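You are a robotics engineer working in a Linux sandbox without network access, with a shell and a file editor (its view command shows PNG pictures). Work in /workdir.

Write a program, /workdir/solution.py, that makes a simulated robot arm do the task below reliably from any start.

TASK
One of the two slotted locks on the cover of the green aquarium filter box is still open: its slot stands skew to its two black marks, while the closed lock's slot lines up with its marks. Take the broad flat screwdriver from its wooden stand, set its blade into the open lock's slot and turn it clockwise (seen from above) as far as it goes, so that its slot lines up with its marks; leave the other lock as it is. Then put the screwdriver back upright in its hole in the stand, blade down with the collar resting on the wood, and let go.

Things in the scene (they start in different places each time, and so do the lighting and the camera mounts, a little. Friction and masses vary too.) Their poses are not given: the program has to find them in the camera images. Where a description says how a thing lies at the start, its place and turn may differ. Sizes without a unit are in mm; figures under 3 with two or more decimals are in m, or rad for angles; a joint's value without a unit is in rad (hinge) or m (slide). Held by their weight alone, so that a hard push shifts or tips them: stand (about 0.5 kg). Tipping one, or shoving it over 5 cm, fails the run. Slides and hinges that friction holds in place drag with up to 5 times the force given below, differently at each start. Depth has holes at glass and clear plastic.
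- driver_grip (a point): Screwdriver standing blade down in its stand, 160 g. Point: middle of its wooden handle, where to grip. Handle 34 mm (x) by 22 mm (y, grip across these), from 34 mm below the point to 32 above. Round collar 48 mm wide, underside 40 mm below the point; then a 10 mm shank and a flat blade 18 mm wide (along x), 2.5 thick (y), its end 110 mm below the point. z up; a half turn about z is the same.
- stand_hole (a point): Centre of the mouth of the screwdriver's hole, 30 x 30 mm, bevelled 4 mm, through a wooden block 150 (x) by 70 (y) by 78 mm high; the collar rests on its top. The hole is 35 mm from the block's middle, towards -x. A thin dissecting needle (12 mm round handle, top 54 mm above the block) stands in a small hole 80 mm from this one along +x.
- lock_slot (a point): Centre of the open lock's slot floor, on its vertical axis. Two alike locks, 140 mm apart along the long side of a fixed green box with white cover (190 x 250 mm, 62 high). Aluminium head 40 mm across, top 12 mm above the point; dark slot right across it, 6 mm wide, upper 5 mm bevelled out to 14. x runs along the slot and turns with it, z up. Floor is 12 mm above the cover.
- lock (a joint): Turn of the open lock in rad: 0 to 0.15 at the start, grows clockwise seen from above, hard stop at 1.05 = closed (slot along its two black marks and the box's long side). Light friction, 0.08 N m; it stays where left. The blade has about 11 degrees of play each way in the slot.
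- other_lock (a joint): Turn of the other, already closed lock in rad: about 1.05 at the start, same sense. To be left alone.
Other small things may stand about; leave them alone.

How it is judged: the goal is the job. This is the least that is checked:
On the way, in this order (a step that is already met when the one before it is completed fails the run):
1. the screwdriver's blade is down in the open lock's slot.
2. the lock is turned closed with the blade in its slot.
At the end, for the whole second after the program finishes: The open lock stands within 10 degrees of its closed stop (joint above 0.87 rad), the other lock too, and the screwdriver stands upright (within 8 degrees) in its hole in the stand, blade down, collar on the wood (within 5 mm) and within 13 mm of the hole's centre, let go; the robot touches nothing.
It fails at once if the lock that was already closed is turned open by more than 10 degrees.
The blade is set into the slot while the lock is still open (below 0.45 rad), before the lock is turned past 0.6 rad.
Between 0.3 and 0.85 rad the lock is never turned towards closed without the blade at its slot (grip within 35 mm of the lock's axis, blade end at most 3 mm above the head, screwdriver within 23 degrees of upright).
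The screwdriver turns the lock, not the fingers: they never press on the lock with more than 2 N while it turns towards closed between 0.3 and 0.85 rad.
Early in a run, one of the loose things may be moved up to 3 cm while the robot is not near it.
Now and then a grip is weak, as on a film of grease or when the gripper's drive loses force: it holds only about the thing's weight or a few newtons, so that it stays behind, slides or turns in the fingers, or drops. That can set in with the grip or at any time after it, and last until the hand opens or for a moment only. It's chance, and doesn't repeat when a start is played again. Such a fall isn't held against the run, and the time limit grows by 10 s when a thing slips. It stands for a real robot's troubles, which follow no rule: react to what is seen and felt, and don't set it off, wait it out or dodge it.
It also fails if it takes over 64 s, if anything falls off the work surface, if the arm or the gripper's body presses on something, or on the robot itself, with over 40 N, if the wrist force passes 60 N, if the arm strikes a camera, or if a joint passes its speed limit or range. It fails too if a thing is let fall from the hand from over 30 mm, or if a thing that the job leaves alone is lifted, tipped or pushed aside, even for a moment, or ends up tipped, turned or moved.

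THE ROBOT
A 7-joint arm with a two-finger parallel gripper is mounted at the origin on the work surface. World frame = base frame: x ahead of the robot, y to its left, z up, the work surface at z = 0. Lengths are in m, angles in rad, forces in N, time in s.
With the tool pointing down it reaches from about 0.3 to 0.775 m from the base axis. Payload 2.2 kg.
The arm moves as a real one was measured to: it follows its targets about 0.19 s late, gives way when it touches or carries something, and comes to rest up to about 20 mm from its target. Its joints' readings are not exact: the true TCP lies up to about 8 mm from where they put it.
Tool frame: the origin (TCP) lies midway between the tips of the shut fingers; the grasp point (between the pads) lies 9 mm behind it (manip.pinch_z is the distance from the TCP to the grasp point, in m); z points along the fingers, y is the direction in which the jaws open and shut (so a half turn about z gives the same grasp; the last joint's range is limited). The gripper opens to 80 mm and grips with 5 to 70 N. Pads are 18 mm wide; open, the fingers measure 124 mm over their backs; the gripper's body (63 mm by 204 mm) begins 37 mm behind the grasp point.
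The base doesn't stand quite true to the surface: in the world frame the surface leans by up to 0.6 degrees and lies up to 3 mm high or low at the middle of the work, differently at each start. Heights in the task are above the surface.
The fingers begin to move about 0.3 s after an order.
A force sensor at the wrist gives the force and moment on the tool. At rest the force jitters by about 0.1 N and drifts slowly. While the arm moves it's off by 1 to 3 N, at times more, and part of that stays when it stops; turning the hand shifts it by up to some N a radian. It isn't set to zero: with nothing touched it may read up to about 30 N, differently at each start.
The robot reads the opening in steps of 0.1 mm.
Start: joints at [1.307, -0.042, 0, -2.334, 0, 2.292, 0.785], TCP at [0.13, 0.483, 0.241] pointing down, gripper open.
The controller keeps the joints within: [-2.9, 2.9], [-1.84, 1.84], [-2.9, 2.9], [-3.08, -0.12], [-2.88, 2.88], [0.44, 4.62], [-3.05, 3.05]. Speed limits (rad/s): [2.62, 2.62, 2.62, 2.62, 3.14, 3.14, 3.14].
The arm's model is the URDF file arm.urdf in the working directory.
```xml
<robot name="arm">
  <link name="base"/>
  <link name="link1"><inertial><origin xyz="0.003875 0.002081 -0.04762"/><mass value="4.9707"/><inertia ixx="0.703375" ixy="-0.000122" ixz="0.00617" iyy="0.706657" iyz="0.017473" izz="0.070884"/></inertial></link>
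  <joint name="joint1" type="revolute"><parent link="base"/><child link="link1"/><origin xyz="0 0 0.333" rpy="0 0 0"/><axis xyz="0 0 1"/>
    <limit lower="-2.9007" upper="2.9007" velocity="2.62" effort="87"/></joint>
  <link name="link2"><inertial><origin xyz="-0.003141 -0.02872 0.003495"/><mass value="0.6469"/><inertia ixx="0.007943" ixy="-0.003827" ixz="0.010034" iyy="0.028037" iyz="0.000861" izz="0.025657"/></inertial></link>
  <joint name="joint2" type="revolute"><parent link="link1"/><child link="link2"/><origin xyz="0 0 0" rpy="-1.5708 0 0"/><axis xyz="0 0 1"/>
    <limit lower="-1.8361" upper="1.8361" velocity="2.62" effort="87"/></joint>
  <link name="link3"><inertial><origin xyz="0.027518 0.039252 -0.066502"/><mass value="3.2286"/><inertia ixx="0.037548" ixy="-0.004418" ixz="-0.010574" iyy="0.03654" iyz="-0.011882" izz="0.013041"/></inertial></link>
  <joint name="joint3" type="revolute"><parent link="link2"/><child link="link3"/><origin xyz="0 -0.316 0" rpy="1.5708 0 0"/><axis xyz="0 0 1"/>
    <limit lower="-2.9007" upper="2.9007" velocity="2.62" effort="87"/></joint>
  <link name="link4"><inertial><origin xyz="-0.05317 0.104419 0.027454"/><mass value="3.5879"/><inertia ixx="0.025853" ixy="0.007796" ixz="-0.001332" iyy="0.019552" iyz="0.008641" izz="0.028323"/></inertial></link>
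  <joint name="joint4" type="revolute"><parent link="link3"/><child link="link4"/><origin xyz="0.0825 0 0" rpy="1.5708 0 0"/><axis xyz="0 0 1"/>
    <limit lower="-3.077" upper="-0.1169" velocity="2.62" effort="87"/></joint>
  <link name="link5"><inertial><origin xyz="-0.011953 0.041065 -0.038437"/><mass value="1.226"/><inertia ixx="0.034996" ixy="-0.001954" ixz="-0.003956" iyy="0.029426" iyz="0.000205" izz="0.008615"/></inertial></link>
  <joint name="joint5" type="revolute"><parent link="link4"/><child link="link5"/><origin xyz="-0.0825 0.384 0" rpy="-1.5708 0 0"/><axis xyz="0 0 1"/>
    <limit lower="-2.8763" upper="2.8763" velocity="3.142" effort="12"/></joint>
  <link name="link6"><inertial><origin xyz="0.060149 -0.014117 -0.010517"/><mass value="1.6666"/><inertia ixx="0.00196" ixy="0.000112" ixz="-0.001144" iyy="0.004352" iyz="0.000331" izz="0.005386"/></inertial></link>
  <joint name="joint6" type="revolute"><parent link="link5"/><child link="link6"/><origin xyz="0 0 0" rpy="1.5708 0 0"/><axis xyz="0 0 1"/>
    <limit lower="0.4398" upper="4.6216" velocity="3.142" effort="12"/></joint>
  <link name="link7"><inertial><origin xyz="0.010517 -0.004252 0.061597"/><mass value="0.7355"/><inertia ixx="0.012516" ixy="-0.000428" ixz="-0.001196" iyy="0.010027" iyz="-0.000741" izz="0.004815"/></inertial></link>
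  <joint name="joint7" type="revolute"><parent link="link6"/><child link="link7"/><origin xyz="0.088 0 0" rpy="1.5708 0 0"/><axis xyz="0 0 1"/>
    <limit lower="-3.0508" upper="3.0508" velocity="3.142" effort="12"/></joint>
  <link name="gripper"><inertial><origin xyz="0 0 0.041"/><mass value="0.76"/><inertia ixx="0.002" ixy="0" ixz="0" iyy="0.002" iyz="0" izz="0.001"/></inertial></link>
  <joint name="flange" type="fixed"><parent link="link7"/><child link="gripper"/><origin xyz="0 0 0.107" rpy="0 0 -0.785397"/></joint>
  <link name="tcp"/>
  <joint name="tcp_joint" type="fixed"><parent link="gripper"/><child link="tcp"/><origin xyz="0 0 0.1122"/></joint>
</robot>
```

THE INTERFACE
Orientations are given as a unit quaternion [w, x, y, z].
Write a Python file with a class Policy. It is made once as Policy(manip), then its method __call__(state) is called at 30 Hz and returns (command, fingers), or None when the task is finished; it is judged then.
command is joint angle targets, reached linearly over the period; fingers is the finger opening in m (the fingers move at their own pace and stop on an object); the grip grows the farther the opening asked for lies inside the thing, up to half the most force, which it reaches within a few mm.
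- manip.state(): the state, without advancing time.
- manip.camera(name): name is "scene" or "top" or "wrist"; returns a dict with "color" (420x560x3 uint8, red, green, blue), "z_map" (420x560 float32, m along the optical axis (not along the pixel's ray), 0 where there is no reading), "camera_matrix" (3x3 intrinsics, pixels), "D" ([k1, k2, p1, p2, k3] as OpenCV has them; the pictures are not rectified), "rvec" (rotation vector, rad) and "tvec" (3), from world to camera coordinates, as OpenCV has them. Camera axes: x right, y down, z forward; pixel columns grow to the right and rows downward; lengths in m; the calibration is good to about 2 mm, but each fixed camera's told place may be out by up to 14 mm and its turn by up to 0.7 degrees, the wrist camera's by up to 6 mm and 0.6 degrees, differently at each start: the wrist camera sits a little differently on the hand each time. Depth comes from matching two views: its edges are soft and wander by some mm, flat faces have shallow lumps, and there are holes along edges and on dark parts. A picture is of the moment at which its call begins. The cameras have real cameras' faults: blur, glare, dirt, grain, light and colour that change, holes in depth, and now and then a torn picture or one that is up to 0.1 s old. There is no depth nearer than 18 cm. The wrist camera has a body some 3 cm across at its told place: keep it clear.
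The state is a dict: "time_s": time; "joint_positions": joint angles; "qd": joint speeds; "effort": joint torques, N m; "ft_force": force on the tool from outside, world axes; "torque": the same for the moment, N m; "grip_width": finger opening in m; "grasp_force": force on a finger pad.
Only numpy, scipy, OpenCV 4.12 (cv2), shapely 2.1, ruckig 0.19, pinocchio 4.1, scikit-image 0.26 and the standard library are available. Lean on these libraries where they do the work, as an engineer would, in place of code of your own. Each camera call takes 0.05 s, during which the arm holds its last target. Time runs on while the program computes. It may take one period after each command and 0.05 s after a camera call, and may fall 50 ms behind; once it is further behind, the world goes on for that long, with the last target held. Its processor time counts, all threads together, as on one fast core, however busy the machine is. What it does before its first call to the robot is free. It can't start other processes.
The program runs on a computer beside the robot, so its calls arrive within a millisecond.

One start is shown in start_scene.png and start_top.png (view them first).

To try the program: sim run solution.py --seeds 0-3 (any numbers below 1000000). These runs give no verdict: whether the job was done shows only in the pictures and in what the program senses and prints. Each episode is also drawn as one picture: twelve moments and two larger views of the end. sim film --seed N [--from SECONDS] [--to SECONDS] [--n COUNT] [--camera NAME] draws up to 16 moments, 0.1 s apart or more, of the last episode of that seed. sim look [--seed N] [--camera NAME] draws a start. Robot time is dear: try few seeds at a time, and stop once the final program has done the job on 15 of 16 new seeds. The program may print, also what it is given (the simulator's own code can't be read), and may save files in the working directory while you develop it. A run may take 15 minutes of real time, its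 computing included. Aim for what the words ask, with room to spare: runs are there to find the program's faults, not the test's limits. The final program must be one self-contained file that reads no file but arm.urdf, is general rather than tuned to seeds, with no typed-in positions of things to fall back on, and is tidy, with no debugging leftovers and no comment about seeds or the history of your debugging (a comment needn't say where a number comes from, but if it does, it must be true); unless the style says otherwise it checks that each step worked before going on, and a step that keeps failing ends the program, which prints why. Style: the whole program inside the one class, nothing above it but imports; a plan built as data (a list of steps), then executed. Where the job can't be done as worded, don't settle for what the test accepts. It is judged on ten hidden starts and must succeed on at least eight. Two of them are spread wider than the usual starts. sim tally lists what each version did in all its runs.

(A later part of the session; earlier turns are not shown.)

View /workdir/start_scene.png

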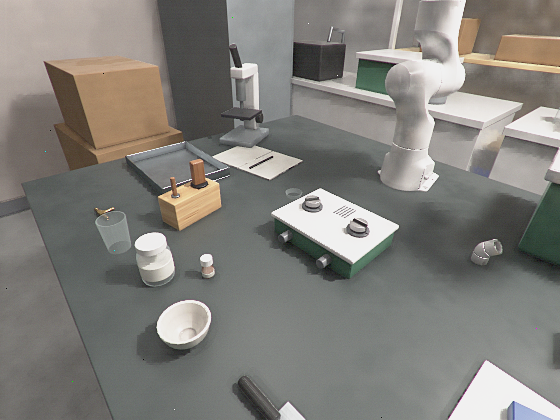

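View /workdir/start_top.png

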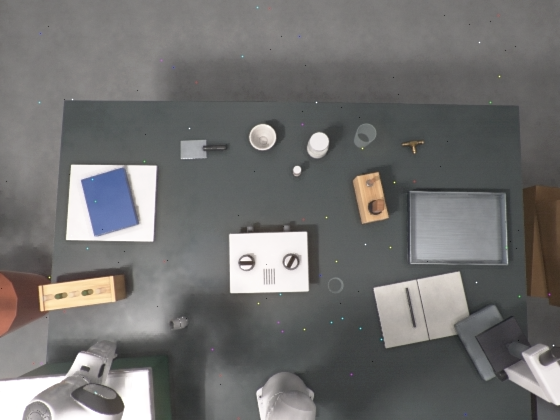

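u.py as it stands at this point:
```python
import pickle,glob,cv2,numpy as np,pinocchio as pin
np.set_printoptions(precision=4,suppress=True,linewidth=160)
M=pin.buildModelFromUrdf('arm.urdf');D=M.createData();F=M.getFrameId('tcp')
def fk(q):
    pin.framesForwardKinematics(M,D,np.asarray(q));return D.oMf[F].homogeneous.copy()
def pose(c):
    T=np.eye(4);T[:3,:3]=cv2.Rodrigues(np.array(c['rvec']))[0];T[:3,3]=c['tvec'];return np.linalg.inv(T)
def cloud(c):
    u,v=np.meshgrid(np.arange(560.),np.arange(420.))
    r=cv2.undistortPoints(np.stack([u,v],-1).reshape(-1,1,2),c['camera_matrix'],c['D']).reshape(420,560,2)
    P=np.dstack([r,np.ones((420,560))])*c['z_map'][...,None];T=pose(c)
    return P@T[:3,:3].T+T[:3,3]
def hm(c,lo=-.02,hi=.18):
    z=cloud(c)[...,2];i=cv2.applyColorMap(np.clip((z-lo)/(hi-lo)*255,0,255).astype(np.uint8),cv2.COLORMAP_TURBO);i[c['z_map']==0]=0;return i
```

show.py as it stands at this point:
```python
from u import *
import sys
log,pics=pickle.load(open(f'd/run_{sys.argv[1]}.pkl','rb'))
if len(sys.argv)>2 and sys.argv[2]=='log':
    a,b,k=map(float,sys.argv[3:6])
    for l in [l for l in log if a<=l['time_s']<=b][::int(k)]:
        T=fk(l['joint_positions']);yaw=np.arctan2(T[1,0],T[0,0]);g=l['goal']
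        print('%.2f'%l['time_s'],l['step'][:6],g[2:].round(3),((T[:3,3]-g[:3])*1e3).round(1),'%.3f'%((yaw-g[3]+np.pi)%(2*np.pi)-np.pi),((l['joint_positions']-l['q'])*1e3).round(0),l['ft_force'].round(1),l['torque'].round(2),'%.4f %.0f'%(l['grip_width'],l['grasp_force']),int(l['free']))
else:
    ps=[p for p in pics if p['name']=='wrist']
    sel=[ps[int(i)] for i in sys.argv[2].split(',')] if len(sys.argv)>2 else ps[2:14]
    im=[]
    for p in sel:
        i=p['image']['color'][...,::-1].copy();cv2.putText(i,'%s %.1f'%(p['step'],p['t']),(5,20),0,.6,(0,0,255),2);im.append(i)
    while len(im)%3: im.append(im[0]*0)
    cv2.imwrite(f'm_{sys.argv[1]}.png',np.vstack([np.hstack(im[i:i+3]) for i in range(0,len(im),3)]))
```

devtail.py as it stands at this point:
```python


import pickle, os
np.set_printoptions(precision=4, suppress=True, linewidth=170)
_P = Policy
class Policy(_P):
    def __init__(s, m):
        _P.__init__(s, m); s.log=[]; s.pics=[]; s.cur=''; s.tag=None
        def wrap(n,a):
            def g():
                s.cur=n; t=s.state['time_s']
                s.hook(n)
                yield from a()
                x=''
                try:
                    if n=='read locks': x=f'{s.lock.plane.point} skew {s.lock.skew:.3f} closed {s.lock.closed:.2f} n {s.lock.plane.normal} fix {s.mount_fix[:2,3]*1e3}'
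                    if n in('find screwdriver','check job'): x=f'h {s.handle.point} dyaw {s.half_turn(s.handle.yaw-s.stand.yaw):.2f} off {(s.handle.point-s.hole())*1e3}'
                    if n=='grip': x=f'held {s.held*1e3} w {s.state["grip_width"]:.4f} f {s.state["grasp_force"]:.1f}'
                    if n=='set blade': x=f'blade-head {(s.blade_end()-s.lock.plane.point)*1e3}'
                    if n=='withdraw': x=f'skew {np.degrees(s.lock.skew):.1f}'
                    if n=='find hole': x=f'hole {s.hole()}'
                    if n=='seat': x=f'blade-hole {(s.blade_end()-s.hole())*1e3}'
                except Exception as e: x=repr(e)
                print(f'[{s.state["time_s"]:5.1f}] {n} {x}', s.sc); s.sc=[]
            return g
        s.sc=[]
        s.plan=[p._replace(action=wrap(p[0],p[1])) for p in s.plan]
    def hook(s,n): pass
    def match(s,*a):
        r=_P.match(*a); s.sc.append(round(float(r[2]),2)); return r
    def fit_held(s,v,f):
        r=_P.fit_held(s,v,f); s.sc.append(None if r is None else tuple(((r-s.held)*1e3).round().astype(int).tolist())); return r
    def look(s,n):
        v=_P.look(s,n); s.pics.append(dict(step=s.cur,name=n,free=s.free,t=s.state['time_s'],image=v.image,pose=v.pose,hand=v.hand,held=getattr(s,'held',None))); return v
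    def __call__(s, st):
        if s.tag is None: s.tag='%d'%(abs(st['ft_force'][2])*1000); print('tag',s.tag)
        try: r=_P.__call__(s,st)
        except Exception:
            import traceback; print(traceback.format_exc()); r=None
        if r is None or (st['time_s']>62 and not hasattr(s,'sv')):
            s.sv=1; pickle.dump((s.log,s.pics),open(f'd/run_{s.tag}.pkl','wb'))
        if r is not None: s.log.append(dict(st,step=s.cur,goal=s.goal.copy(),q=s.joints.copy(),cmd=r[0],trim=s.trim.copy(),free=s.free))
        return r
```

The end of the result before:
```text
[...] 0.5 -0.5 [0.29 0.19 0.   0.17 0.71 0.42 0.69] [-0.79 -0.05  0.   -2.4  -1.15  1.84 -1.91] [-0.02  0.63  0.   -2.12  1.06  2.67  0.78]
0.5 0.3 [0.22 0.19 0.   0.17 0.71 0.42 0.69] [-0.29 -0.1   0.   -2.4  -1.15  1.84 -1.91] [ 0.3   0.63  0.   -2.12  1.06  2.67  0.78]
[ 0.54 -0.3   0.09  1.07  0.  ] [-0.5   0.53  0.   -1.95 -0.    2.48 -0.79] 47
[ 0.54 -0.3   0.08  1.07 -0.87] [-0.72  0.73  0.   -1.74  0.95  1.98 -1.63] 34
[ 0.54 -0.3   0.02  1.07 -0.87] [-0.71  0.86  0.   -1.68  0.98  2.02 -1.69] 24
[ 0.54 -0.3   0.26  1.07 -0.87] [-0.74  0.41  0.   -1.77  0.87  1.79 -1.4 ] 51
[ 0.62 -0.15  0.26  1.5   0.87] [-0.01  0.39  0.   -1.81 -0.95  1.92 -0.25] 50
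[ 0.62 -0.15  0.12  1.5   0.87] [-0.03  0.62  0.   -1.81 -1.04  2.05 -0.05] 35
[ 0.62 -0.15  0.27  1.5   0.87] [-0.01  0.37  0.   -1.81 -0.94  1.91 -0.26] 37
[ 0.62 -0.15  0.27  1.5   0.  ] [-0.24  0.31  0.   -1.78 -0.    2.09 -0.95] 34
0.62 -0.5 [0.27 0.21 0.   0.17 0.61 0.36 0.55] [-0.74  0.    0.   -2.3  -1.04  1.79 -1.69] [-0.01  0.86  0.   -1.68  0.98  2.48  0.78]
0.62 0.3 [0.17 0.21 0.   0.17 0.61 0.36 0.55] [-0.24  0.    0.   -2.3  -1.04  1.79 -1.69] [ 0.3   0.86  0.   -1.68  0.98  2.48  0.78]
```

```bash
cd /workdir; python3 - <<'E'
s=open('devtail.py').read()
s=s.replace("                    if n=='find hole'","                    if n=='find fallen': x=str(s.lying)\n                    if n in('lay out','stand up'): x=f'{s.goal} {s.held} {s.held_width}'\n                    if n=='find hole'")
open('devtail.py','w').write(s)
E
. ./mk.sh; mk "{'1639':('set blade',.3,.3,.026,1),'1021':('find hole',.2,.3,.026,1),'6008':('set blade',.6,.3,.026,1),'5011':('withdraw',.9,.3,.026,1)}"; sim run devf.py --seeds 5,6,8,9 | grep -v "survey\|read locks"
```

```text
seed 5: ran (27.11 s, 0.57 s of it while the program computed)
  peaks (forces smoothed over 0.04 s; joint_speed as a share of its limit): {'wrist_N': 4.16, 'joint_speed': 0.69}
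  printed:
    tag 1639
    [  7.8] find screwdriver h [ 0.4324 -0.0576  0.1495] dyaw 0.01 off [ 0.4191  1.3577 72.0047] [0.73, 0.79]
    [ 11.0] grip held [ 0.6916  0.     28.5814 17.558 ] w 0.0219 f 35.0 []
    [ 13.1] lift  [(-2, 0, 0, -4)]
    13.8 s, weak grip on the screwdriver: the fingers have lost force
    14.2 s, set blade: the screwdriver is no longer in the hand
    16.2 s, find screwdriver: no upright handle over the stand (0.08)
    [ 19.1] find fallen namespace(top=array([0.565 , 0.2147, 0.0128]), heading=np.float64(4.02388536608455), slope=np.float64(0.17614522380053296), ground=np.float64(0.000367666981740266)) [0.77, 0.07, 0.76, 0.09, 0.77, 0.08, 0.64, 0.43, 0.75]
    19.1 s, lay out: there is no room for the hand where the screwdriver lies
    [ 22.4] find fallen namespace(top=array([0.5649, 0.2144, 0.0128]), heading=np.float64(4.021369526696725), slope=np.float64(0.17458930966951774), ground=np.float64(0.0003634282294882038)) [0.64, 0.44, 0.75]
    22.4 s, lay out: there is no room for the hand where the screwdriver lies
    [ 25.7] find fallen namespace(top=array([0.5647, 0.2146, 0.0127]), heading=np.float64(4.02173509132942), slope=np.float64(0.18111712828995857), ground=np.float64(0.00035889548839075386)) [0.63, 0.44, 0.75]
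    25.7 s, lay out: there is no room for the hand where the screwdriver lies
    Giving up: 'lay out' failed 3 times.
seed 6: ran (38.76 s, 0.53 s of it while the program computed)
  peaks (forces smoothed over 0.04 s; joint_speed as a share of its limit): {'wrist_N': 6.52, 'joint_speed': 0.74}
  printed:
    tag 1021
    [  7.3] find screwdriver h [ 0.4889 -0.0929  0.1608] dyaw 0.06 off [ 0.0194  2.3128 71.9791] [0.76, 0.79]
    [ 10.5] grip held [ 0.0885  0.     28.4194 12.7672] w 0.0219 f 35.0 []
    [ 12.5] lift  [(-3, 0, -2, 5)]
    [ 17.7] set blade blade-head [  0.9586   0.0178 -12.388 ] [(-2, 0, 0, -3), (-3, 0, 0, 33)]
    [ 21.8] turn  [(-4, 0, 0, 45)]
    [ 23.5] withdraw skew -0.2 [0.75]
    24.0 s, weak grip on the screwdriver: the fingers have lost force
    24.4 s, find hole: the screwdriver is no longer in the hand
    25.8 s, find screwdriver: no upright handle over the stand (0.03)
    [ 29.5] find fallen namespace(top=array([ 0.6247, -0.0169,  0.0297]), heading=np.float64(2.478935047057271), slope=np.float64(0.09183566781824104), ground=np.float64(0.013114928694032068)) [0.77, 0.02, 0.78, 0.02, 0.79, 0.03, 0.58, 0.4, 0.66]
    29.5 s, lay out: there is no room for the hand where the screwdriver lies
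    [ 33.5] find fallen namespace(top=array([ 0.6236, -0.0181,  0.0297]), heading=np.float64(2.468761508497951), slope=np.float64(0.09109776271564554), ground=np.float64(0.013105415630882718)) [0.59, 0.4, 0.66]
    33.5 s, lay out: there is no room for the hand where the screwdriver lies
    [ 37.5] find fallen namespace(top=array([ 0.6245, -0.0173,  0.0297]), heading=np.float64(2.476573827057266), slope=np.float64(0.09044665541037009), ground=np.float64(0.013113357668319524)) [0.59, 0.4, 0.67]
    37.5 s, lay out: there is no room for the hand where the screwdriver lies
    Giving up: 'lay out' failed 3 times.
seed 8: ran (46.7 s, 0.45 s of it while the program computed)
  peaks (forces smoothed over 0.04 s; joint_speed as a share of its limit): {'wrist_N': 3.85, 'joint_speed': 0.83}
  printed:
    tag 6008
    [  7.8] find screwdriver h [ 0.4591 -0.2215  0.1557] dyaw 0.16 off [ 1.4877  1.6892 71.9837] [0.75, 0.81]
    [ 11.0] grip held [-0.0322  0.     28.3817  9.8912] w 0.0219 f 34.9 []
    [ 13.1] lift  [(-1, 0, -1, -8)]
    14.0 s, weak grip on the screwdriver: the fingers have lost force
    14.5 s, set blade: the screwdriver is no longer in the hand
    16.4 s, find screwdriver: no upright handle over the stand (0.02)
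    [ 20.0] find fallen namespace(top=array([0.4191, 0.0831, 0.0145]), heading=np.float64(4.92712073786608), slope=np.float64(0.20514274540440106), ground=np.float64(0.004140275494350768)) [0.78, 0.02, 0.79, 0.06, 0.79, 0.02, 0.65, 0.43, 0.78]
    [ 30.6] lay out [ 0.4     0.1     0.0884 -1.3258  0.    ] None 0.033938 []
    39.2 s, stand up: the fingers shut on nothing
    42.6 s, find screwdriver: too little depth on the surface
    45.1 s, find fallen: the screwdriver is not to be seen lying flat within reach
    45.4 s, find fallen: the screwdriver is not to be seen lying flat within reach
    Giving up: 'find fallen' failed 2 times.
seed 9: ran (56.86 s, 0.29 s of it while the program computed)
  peaks (forces smoothed over 0.04 s; joint_speed as a share of its limit): {'wrist_N': 9.19, 'joint_speed': 0.77}
  printed:
    tag 5011
    [  7.9] find screwdriver h [ 0.5586 -0.2077  0.1559] dyaw -0.09 off [ 1.8488  0.3413 72.0073] [0.75, 0.81]
    [ 11.0] grip held [ 0.186   0.     28.2989 11.955 ] w 0.0219 f 34.9 []
    [ 13.1] lift  [(0, 0, 2, -12)]
    14.2 s, weak grip on the screwdriver: the fingers have lost force
    [ 18.2] set blade blade-head [ 0.8812 -0.3219 -8.4032] [(0, 0, -1, 2), (-2, 0, -4, 26)]
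    [ 21.0] renew grip  [(-2, 0, -1, 16)]
    [ 24.9] turn  [(-1, 0, 1, 2)]
    26.1 s, weak grip on the screwdriver: the fingers have lost force
    26.6 s, withdraw: the screwdriver is no longer in the hand
    28.4 s, find screwdriver: no upright handle over the stand (0.07)
    [ 32.0] find fallen namespace(top=array([ 0.673 , -0.1061,  0.0172]), heading=np.float64(1.5206476443202812), slope=np.float64(0.17776581050042992), ground=np.float64(0.0067334424170305525)) [0.78, 0.07, 0.78, 0.07, 0.78, 0.07, 0.65, 0.39, 0.78]
    [ 41.6] lay out [0.45   0.125  0.0824 1.8417 0.    ] None 0.033938 []
    [ 48.1] stand up [ 0.5594 -0.2121  0.2571  1.9422  0.8731] [-0.0026  0.      0.0327  0.8731] 0.034364000000000006 []
    50.3 s, seat: the collar stopped 65 mm above the wood
    52.0 s, seat: the collar stopped 65 mm above the wood
    53.8 s, seat: the collar stopped 65 mm above the wood
    55.6 s, seat: the collar stopped 65 mm above the wood
    Giving up: 'seat' failed 4 times.
seed 5 drawn, picture: /workdir/pics/film_31_5.png
seed 6 drawn, picture: /workdir/pics/film_31_6.png
seed 8 drawn, picture: /workdir/pics/film_31_8.png
seed 9 drawn, picture: /workdir/pics/film_31_9.png
4 run
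```

```bash
cd /workdir; sim film --seed 8 --from 20 --to 42 --n 16;  sim film --seed 9 --from 40 --to 51 --n 16; python3 -c "
from u import *
im=[]
for f in('1639','1021','6008','5011'):
    log,pics=pickle.load(open(f'd/run_{f}.pkl','rb'));im.append([p for p in pics if p['step']=='find fallen'][1]['image']['color'][...,::-1])
cv2.imwrite('m.png',np.vstack([np.hstack(im[:2]),np.hstack(im[2:])]))"; python3 show.py 6008 log 30 40 12;  python3 show.py 5011 log 41 51 10
```

View /workdir/m.png

```text
picture: /workdir/pics/part_1_8.png
picture: /workdir/pics/part_2_9.png
30.02 lay ou [ 0.021 -1.326  0.   ] [ 2.2  0.6 -0.4] -0.001 [-1.  4.  1.  4. -0.  5.  1.] [0.4 1.7 6.1] [ 0.08 -0.1   0.  ] 0.0639 0 1
30.42 lay ou [ 0.082 -1.326  0.   ] [  4.2   1.  -23.5] -0.001 [-1. 85.  1. 18. -0. 76.  1.] [0.  1.8 6.4] [ 0.09 -0.11 -0.  ] 0.0639 0 1
30.82 stand  [ 0.088 -1.294 -0.009] [-0.   0.   1.6] -0.032 [-0. -6.  1. -4. 25.  2.  9.] [0.5 1.9 5.6] [ 0.08 -0.08 -0.01] 0.0639 0 1
31.22 stand  [ 0.088 -0.819 -0.141] [-0.7  0.7  2.1] -0.215 [ 19.  -5.   1.  14. 205. -52.  36.] [-0.   2.4  5.8] [ 0.24  0.   -0.02] 0.0639 0 1
31.62 stand  [ 0.087 -0.213 -0.309] [2.5 0.6 4.5] -0.186 [  61.  -31.    0.  -26.  363.  -79. -124.] [0.3 2.6 5.8] [ 0.28  0.38 -0.01] 0.0639 0 1
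32.02 stand  [ 0.086  0.138 -0.407] [1.1 3.6 5.4] -0.091 [ -19.  -40.    0.  -76.  375.  -39. -308.] [-0.4  1.5  5.2] [ 0.06  0.65 -0.02] 0.0639 0 1
32.42 stand  [ 0.086  0.27  -0.443] [-1.4 11.7  4.2] 0.537 [  -79.    -9.     0.    -6.   460.    13. -1028.] [-0.1 -0.4  5.4] [-0.27  0.63 -0.04] 0.0639 0 1
32.82 stand  [ 0.086  0.502 -0.508] [-27.2  59.1  -0.9] 0.504 [   -1.    22.     0.    55.  1005.    84. -1471.] [-0.5  0.5  5.3] [-0.17  0.82  0.05] 0.0639 0 1
33.22 stand  [ 0.085  1.082 -0.669] [-0.5  8.7  2.3] -0.085 [   95.    -4.    -2.    22.  1679.   161. -1472.] [-0.9  1.1  5.1] [-0.09  1.19  0.04] 0.0639 0 1
33.62 stand  [ 0.084  1.677 -0.834] [ 119.  -118.3   49.4] -0.682 [   54.   -68.    -4.   -66.  2292.   125. -1368.] [-0.2 -0.1  4.8] [ 0.27  1.39 -0.1 ] 0.0639 0 1
34.02 stand  [ 0.084  1.816 -0.873] [ 186.9 -166.8   77.6] -0.721 [    8.    -6.    -2.     3.  2413.    30. -1344.] [0.1 0.4 5.4] [ 0.43  1.41 -0.06] 0.0639 0 1
34.42 stand  [ 0.084  1.816 -0.873] [ 187.4 -151.9   67.8] -0.705 [   22.    17.    10.     8.  2413.    19. -1344.] [-0.3  0.8  4.9] [ 0.4   1.44 -0.03] 0.0639 0 1
34.82 stand  [ 0.084  1.816 -0.873] [ 188.  -151.9   69.5] -0.702 [   22.    14.    10.     8.  2413.    19. -1344.] [0.1 1.3 4.7] [0.4  1.45 0.01] 0.0639 0 1
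35.22 stand  [ 0.084  1.816 -0.873] [ 188.  -151.9   69.5] -0.702 [   22.    14.    10.     8.  2413.    19. -1344.] [0.1 1.1 4.8] [ 0.41  1.43 -0.01] 0.0639 0 1
35.62 stand  [ 0.083  1.816 -0.873] [ 188.  -151.9   70.5] -0.702 [   21.    12.    10.     7.  2412.    18. -1342.] [0.  1.  4.9] [ 0.4   1.41 -0.01] 0.0639 0 1
36.02 stand  [ 0.054  1.816 -0.873] [ 180.3 -147.5   70.2] -0.741 [   15.   -21.    16.   -14.  2375.    -6. -1284.] [0.4 1.1 4.6] [0.41 1.44 0.  ] 0.0639 0 1
36.42 stand  [ 0.025  1.816 -0.873] [ 171.3 -140.1   46.5] -0.810 [   15.     1.    19.    -6.  2340.     4. -1230.] [-0.4  0.9  4.5] [0.4  1.46 0.01] 0.0639 0 1
36.82 stand  [ 0.024  1.816 -0.873] [ 171.5 -139.2   39.7] -0.819 [   16.    17.    19.     5.  2339.    10. -1229.] [-0.1  0.8  4.9] [0.37 1.37 0.01] 0.0639 0 1
37.22 stand  [ 0.024  1.816 -0.873] [ 171.2 -139.2   39.5] -0.820 [   16.    17.    19.     5.  2339.    11. -1229.] [-0.3  0.4  5.2] [0.36 1.38 0.  ] 0.0639 0 1
37.62 stand  [ 0.024  1.816 -0.873] [ 169.1 -138.8   37.6] -0.825 [   16.    17.    19.     2.  2339.    17. -1229.] [-0.4  0.5  4.8] [ 0.35  1.38 -0.01] 0.0639 0 1
38.02 stand  [ 0.024  1.816 -0.873] [ 168.5 -138.6   37. ] -0.828 [   16.    17.    19.     2.  2339.    21. -1229.] [-0.7  0.8  4.9] [0.37 1.39 0.01] 0.0639 0 1
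38.42 stand  [ 0.024  1.816 -0.873] [ 166.3 -132.9   34.7] -0.829 [   20.    17.    23.     0.  2339.    30. -1229.] [0.2 1.  5.2] [0.36 1.4  0.01] 0.0628 0 0
38.82 stand  [ 0.024  1.816 -0.873] [ 166.1 -132.2   34.5] -0.828 [   22.    17.    24.    -0.  2339.    30. -1229.] [-0.   0.6  4.9] [0.34 1.37 0.  ] 0.0250 0 0
39.22 stand  [ 0.024  1.816 -0.873] [ 166.1 -132.2   34.5] -0.828 [   22.    17.    23.    -0.  2339.    30. -1229.] [-0.2  0.6  4.8] [ 0.34  1.41 -0.01] 0.0004 0 0
39.62 find s [ 0.075  1.816 -0.873] [ 174.3 -134.6    8.6] -0.802 [   31.   117.    20.    47.  2401.    77. -1325.] [-1.1  0.2  3. ] [0.41 1.62 0.01] 0.0038 0 1
41.02 lay ou [0.02  1.842 0.   ] [ 1.4  0.5 -5.2] 0.000 [ 0. 18.  0.  7.  1. 14. -1.] [-3.8 -2.5 -5.5] [ 0.06 -0.1  -0.05] 0.0639 0 1
41.36 lay ou [0.076 1.842 0.   ] [  4.1   1.2 -23.7] 0.000 [ 0. 74.  0. 17.  1. 68. -1.] [-3.7 -2.4 -5.7] [ 0.07 -0.09 -0.04] 0.0639 0 1
41.69 stand  [ 0.082  1.842 -0.009] [0.5 0.2 0.8] 0.000 [  0.  -2.   0.  -2. -23.   5.  22.] [-3.5 -2.6 -5.5] [ 0.05 -0.08 -0.03] 0.0639 0 1
42.02 stand  [ 0.081  1.842 -0.297] [-1.1 -1.7  2.6] -0.006 [  36.  -26.   -2.  -48. -332.  106.  331.] [-4.1 -1.6 -5.1] [-0.08 -0.1  -0.04] 0.0639 0 1
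42.36 stand  [ 0.08   1.842 -0.76 ] [-3.6 -3.8  1.2] 0.000 [ 77. -65.  -9. -63. -95. 165. 116.] [-3.7 -3.  -6.2] [-0.79 -0.25 -0.03] 0.0639 0 1
42.69 stand  [ 0.079  1.842 -0.873] [-0.4 -0.8  1.3] 0.002 [ 15. -13.  -9.  -9.  -6.  16.   9.] [-3.5 -2.5 -5.8] [-1.06 -0.32 -0.03] 0.0639 0 1
43.02 stand  [ 0.074  1.842 -0.873] [ 0.4 -1.2  4.8] -0.002 [ -3. -14.   1.  -5.  -6.  -0.  10.] [-3.4 -2.5 -5.3] [-1.09 -0.33 -0.04] 0.0639 0 1
43.36 stand  [ 0.046  1.842 -0.873] [-0.3 -0.4 14.5] -0.001 [ -7. -37.   2. -13. -15. -18.  22.] [-4.1 -2.3 -5.4] [-1.11 -0.32 -0.04] 0.0639 0 1
43.69 stand  [ 0.021  1.842 -0.873] [0.1 0.2 9.2] 0.000 [ -4. -23.   2. -10.  -9. -10.  14.] [-3.6 -2.5 -5.6] [-1.13 -0.33 -0.02] 0.0639 0 1
44.02 stand  [ 0.019  1.842 -0.873] [ 0.3  0.3 -0.2] -0.000 [-2.  2.  2.  2. -0. -2.  0.] [-3.6 -2.5 -5.7] [-1.11 -0.31 -0.03] 0.0639 0 0
44.36 stand  [ 0.019  1.842 -0.873] [ 0.3  0.3 -0.3] -0.001 [-2.  2.  2.  2. -0. -2.  0.] [-3.5 -2.4 -5.9] [-1.1  -0.33 -0.03] 0.0605 0 0
44.69 stand  [ 0.019  1.842 -0.873] [ 0.3  0.4 -0.3] -0.001 [-2.  3.  2.  2. -0. -2.  0.] [-3.2 -2.3 -5.7] [-1.09 -0.36 -0.05] 0.0344 34 0
45.02 stand  [ 0.037  1.842 -0.873] [  1.2   0.4 -16.2] 0.002 [  0.  46.   2.  22.  18.  12. -27.] [-3.4 -2.  -7.7] [-1.37 -0.41 -0.05] 0.0338 35 1
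45.36 stand  [ 0.101  1.842 -0.873] [  2.9   0.3 -34.9] 0.006 [  9.  91.   0.  33.  33.  42. -57.] [-3.6 -2.5 -7.7] [-1.42 -0.43 -0.05] 0.0338 35 1
45.69 stand  [ 0.168  1.842 -0.873] [  2.3   0.2 -31.8] 0.005 [  9.  76.  -0.  13.  28.  46. -56.] [-3.7 -2.2 -6.9] [-1.43 -0.43 -0.02] 0.0338 35 1
46.02 stand  [ 0.233  1.842 -0.873] [  0.5   0.1 -29.9] 0.003 [  8.  58.  -0.  -8.  22.  49. -52.] [-3.4 -2.6 -7.4] [-1.42 -0.42 -0.05] 0.0338 35 1
46.36 stand  [ 0.257  1.842 -0.873] [-2.3 -0.2 -4.6] -0.001 [  2.   1.  -0. -10.   1.  10.  -7.] [-3.7 -2.7 -6.1] [-1.36 -0.39 -0.02] 0.0338 35 1
46.69 stand  [ 0.257  1.847 -0.774] [-7.3 15.9 -0.2] -0.002 [  6.   8.  -0. -14.  72. -35. -32.] [-4.5 -1.5 -8. ] [-1.3  -0.39 -0.01] 0.0338 35 1
47.02 stand  [ 0.257  1.874 -0.313] [-17.2  43.8  -1.6] -0.013 [  10.   15.   -1.   -8.  221. -108.  -92.] [-4.4 -2.9 -8.4] [-0.91 -0.33 -0.06] 0.0338 35 1
47.36 stand  [0.257 1.905 0.221] [-18.2  43.4  -1.6] -0.019 [  29.  -14.   -3.   13.  296. -122. -155.] [-4.6 -1.6 -6.5] [-0.01 -0.12 -0.05] 0.0338 35 1
47.69 stand  [0.257 1.932 0.703] [-16.4  35.3   0.6] -0.024 [  44.  -52.   -4.  -27.  333.  -37. -217.] [-4.3 -1.6 -6.8] [ 0.86  0.15 -0.05] 0.0338 35 1
48.02 stand  [0.257 1.942 0.873] [-5.4  7.6 -2.4] -0.018 [ 10. -14.  -4. -18.  49.   6. -20.] [-3.6 -2.5 -7.1] [ 1.32  0.35 -0.01] 0.0338 35 1
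48.36 seat [0.245 1.942 0.873] [-1.5 -0.9  9.2] -0.006 [  1. -21.  -4.  -4.  24.  -0. -27.] [-3.9 -2.2 -6.3] [ 1.33  0.35 -0.02] 0.0338 35 1
48.69 seat [0.205 1.942 0.873] [-1.6  0.1 13.4] -0.002 [  3. -30.   0.  -7.  32. -11. -35.] [-3.5 -2.1 -8.7] [1.48 0.43 0.  ] 0.0338 35 1
49.02 seat [0.202 1.942 0.873] [-0.3 -0.3 -0.6] -0.002 [-1.  2.  1.  0. -1. -3.  3.] [-4.  -2.6 -7.3] [ 1.44  0.39 -0.01] 0.0338 35 1
49.36 seat [0.184 1.942 0.873] [-0.3 -0.1 11.1] 0.002 [ -0. -24.   1.  -5.  26.  -4. -32.] [-4.4 -2.5 -6.6] [ 1.37  0.36 -0.03] 0.0338 35 1
49.69 seat [0.184 1.942 0.873] [ 2.9 -1.2  0.3] -0.006 [ -1.   6.   1.   7. -22.  -1.  20.] [-3.4 -2.1 -4. ] [1.25 0.28 0.04] 0.0338 35 1
50.02 seat [0.204 1.942 0.873] [  1.1  -0.5 -13.4] -0.004 [ -2.  31.   1.   9. -24.   2.  34.] [-3.8 -2.4 -7.6] [ 1.44  0.42 -0.03] 0.0338 35 1
50.36 seat [0.207 1.942 0.873] [ 1.1 -0.4 -0.8] -0.003 [-3.  4.  1.  4.  0.  3.  1.] [-3.4 -2.3 -7.4] [ 1.4   0.38 -0.01] 0.0338 35 1
50.69 seat [0.202 1.942 0.873] [-0.8  0.2  1. ] 0.003 [-2. -4.  1. -3.  5.  2. -7.] [-3.9 -1.8 -7.4] [ 1.42  0.41 -0.04] 0.0338 35 1
```

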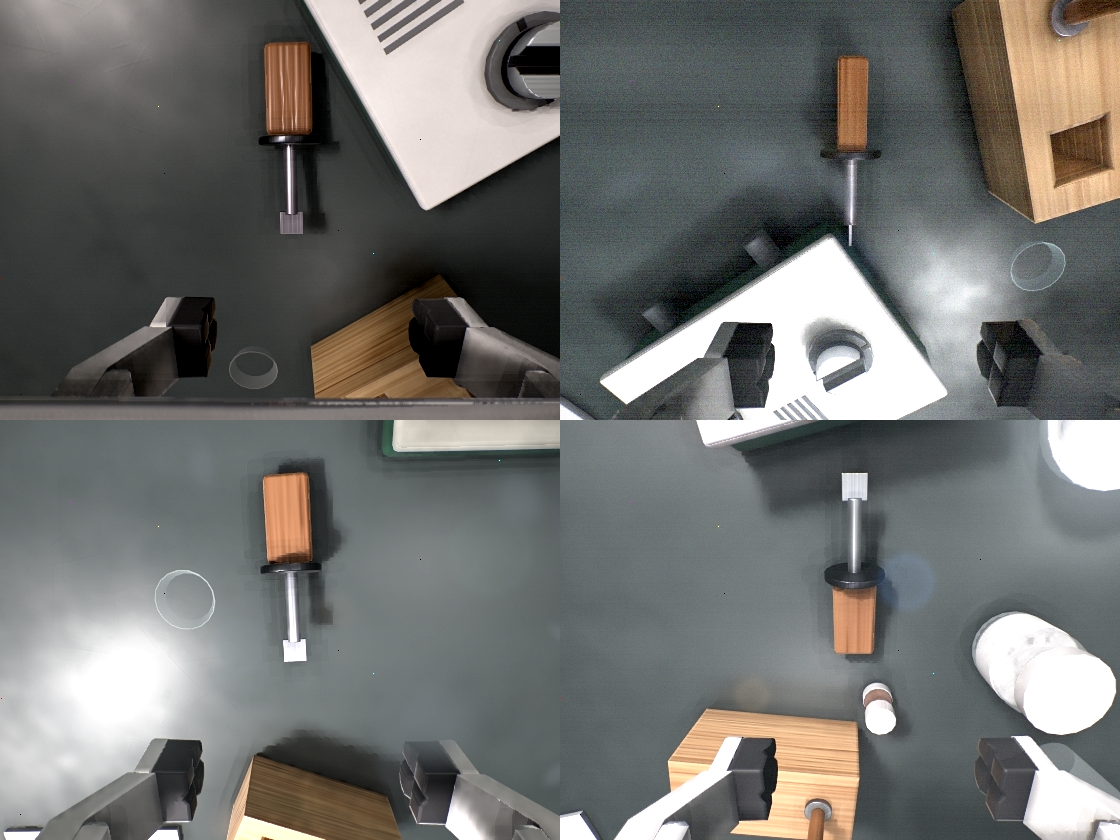

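View /workdir/pics/part_2_9.png

```bash
cd /workdir; sim film --seed 9 --from 43.8 --to 50 --n 12 --camera wrist
```

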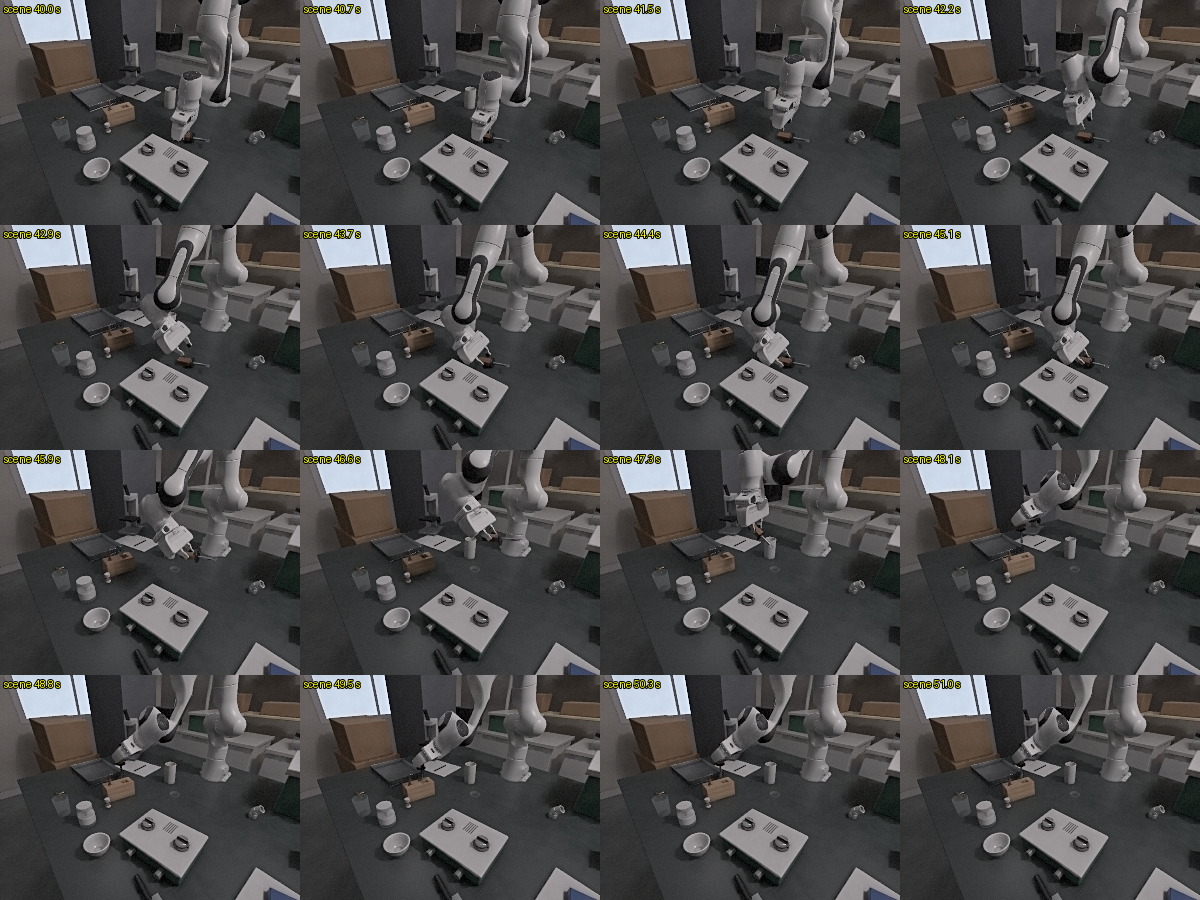

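```text
picture: /workdir/pics/part_3_9.png
```

View /workdir/pics/part_3_9.png

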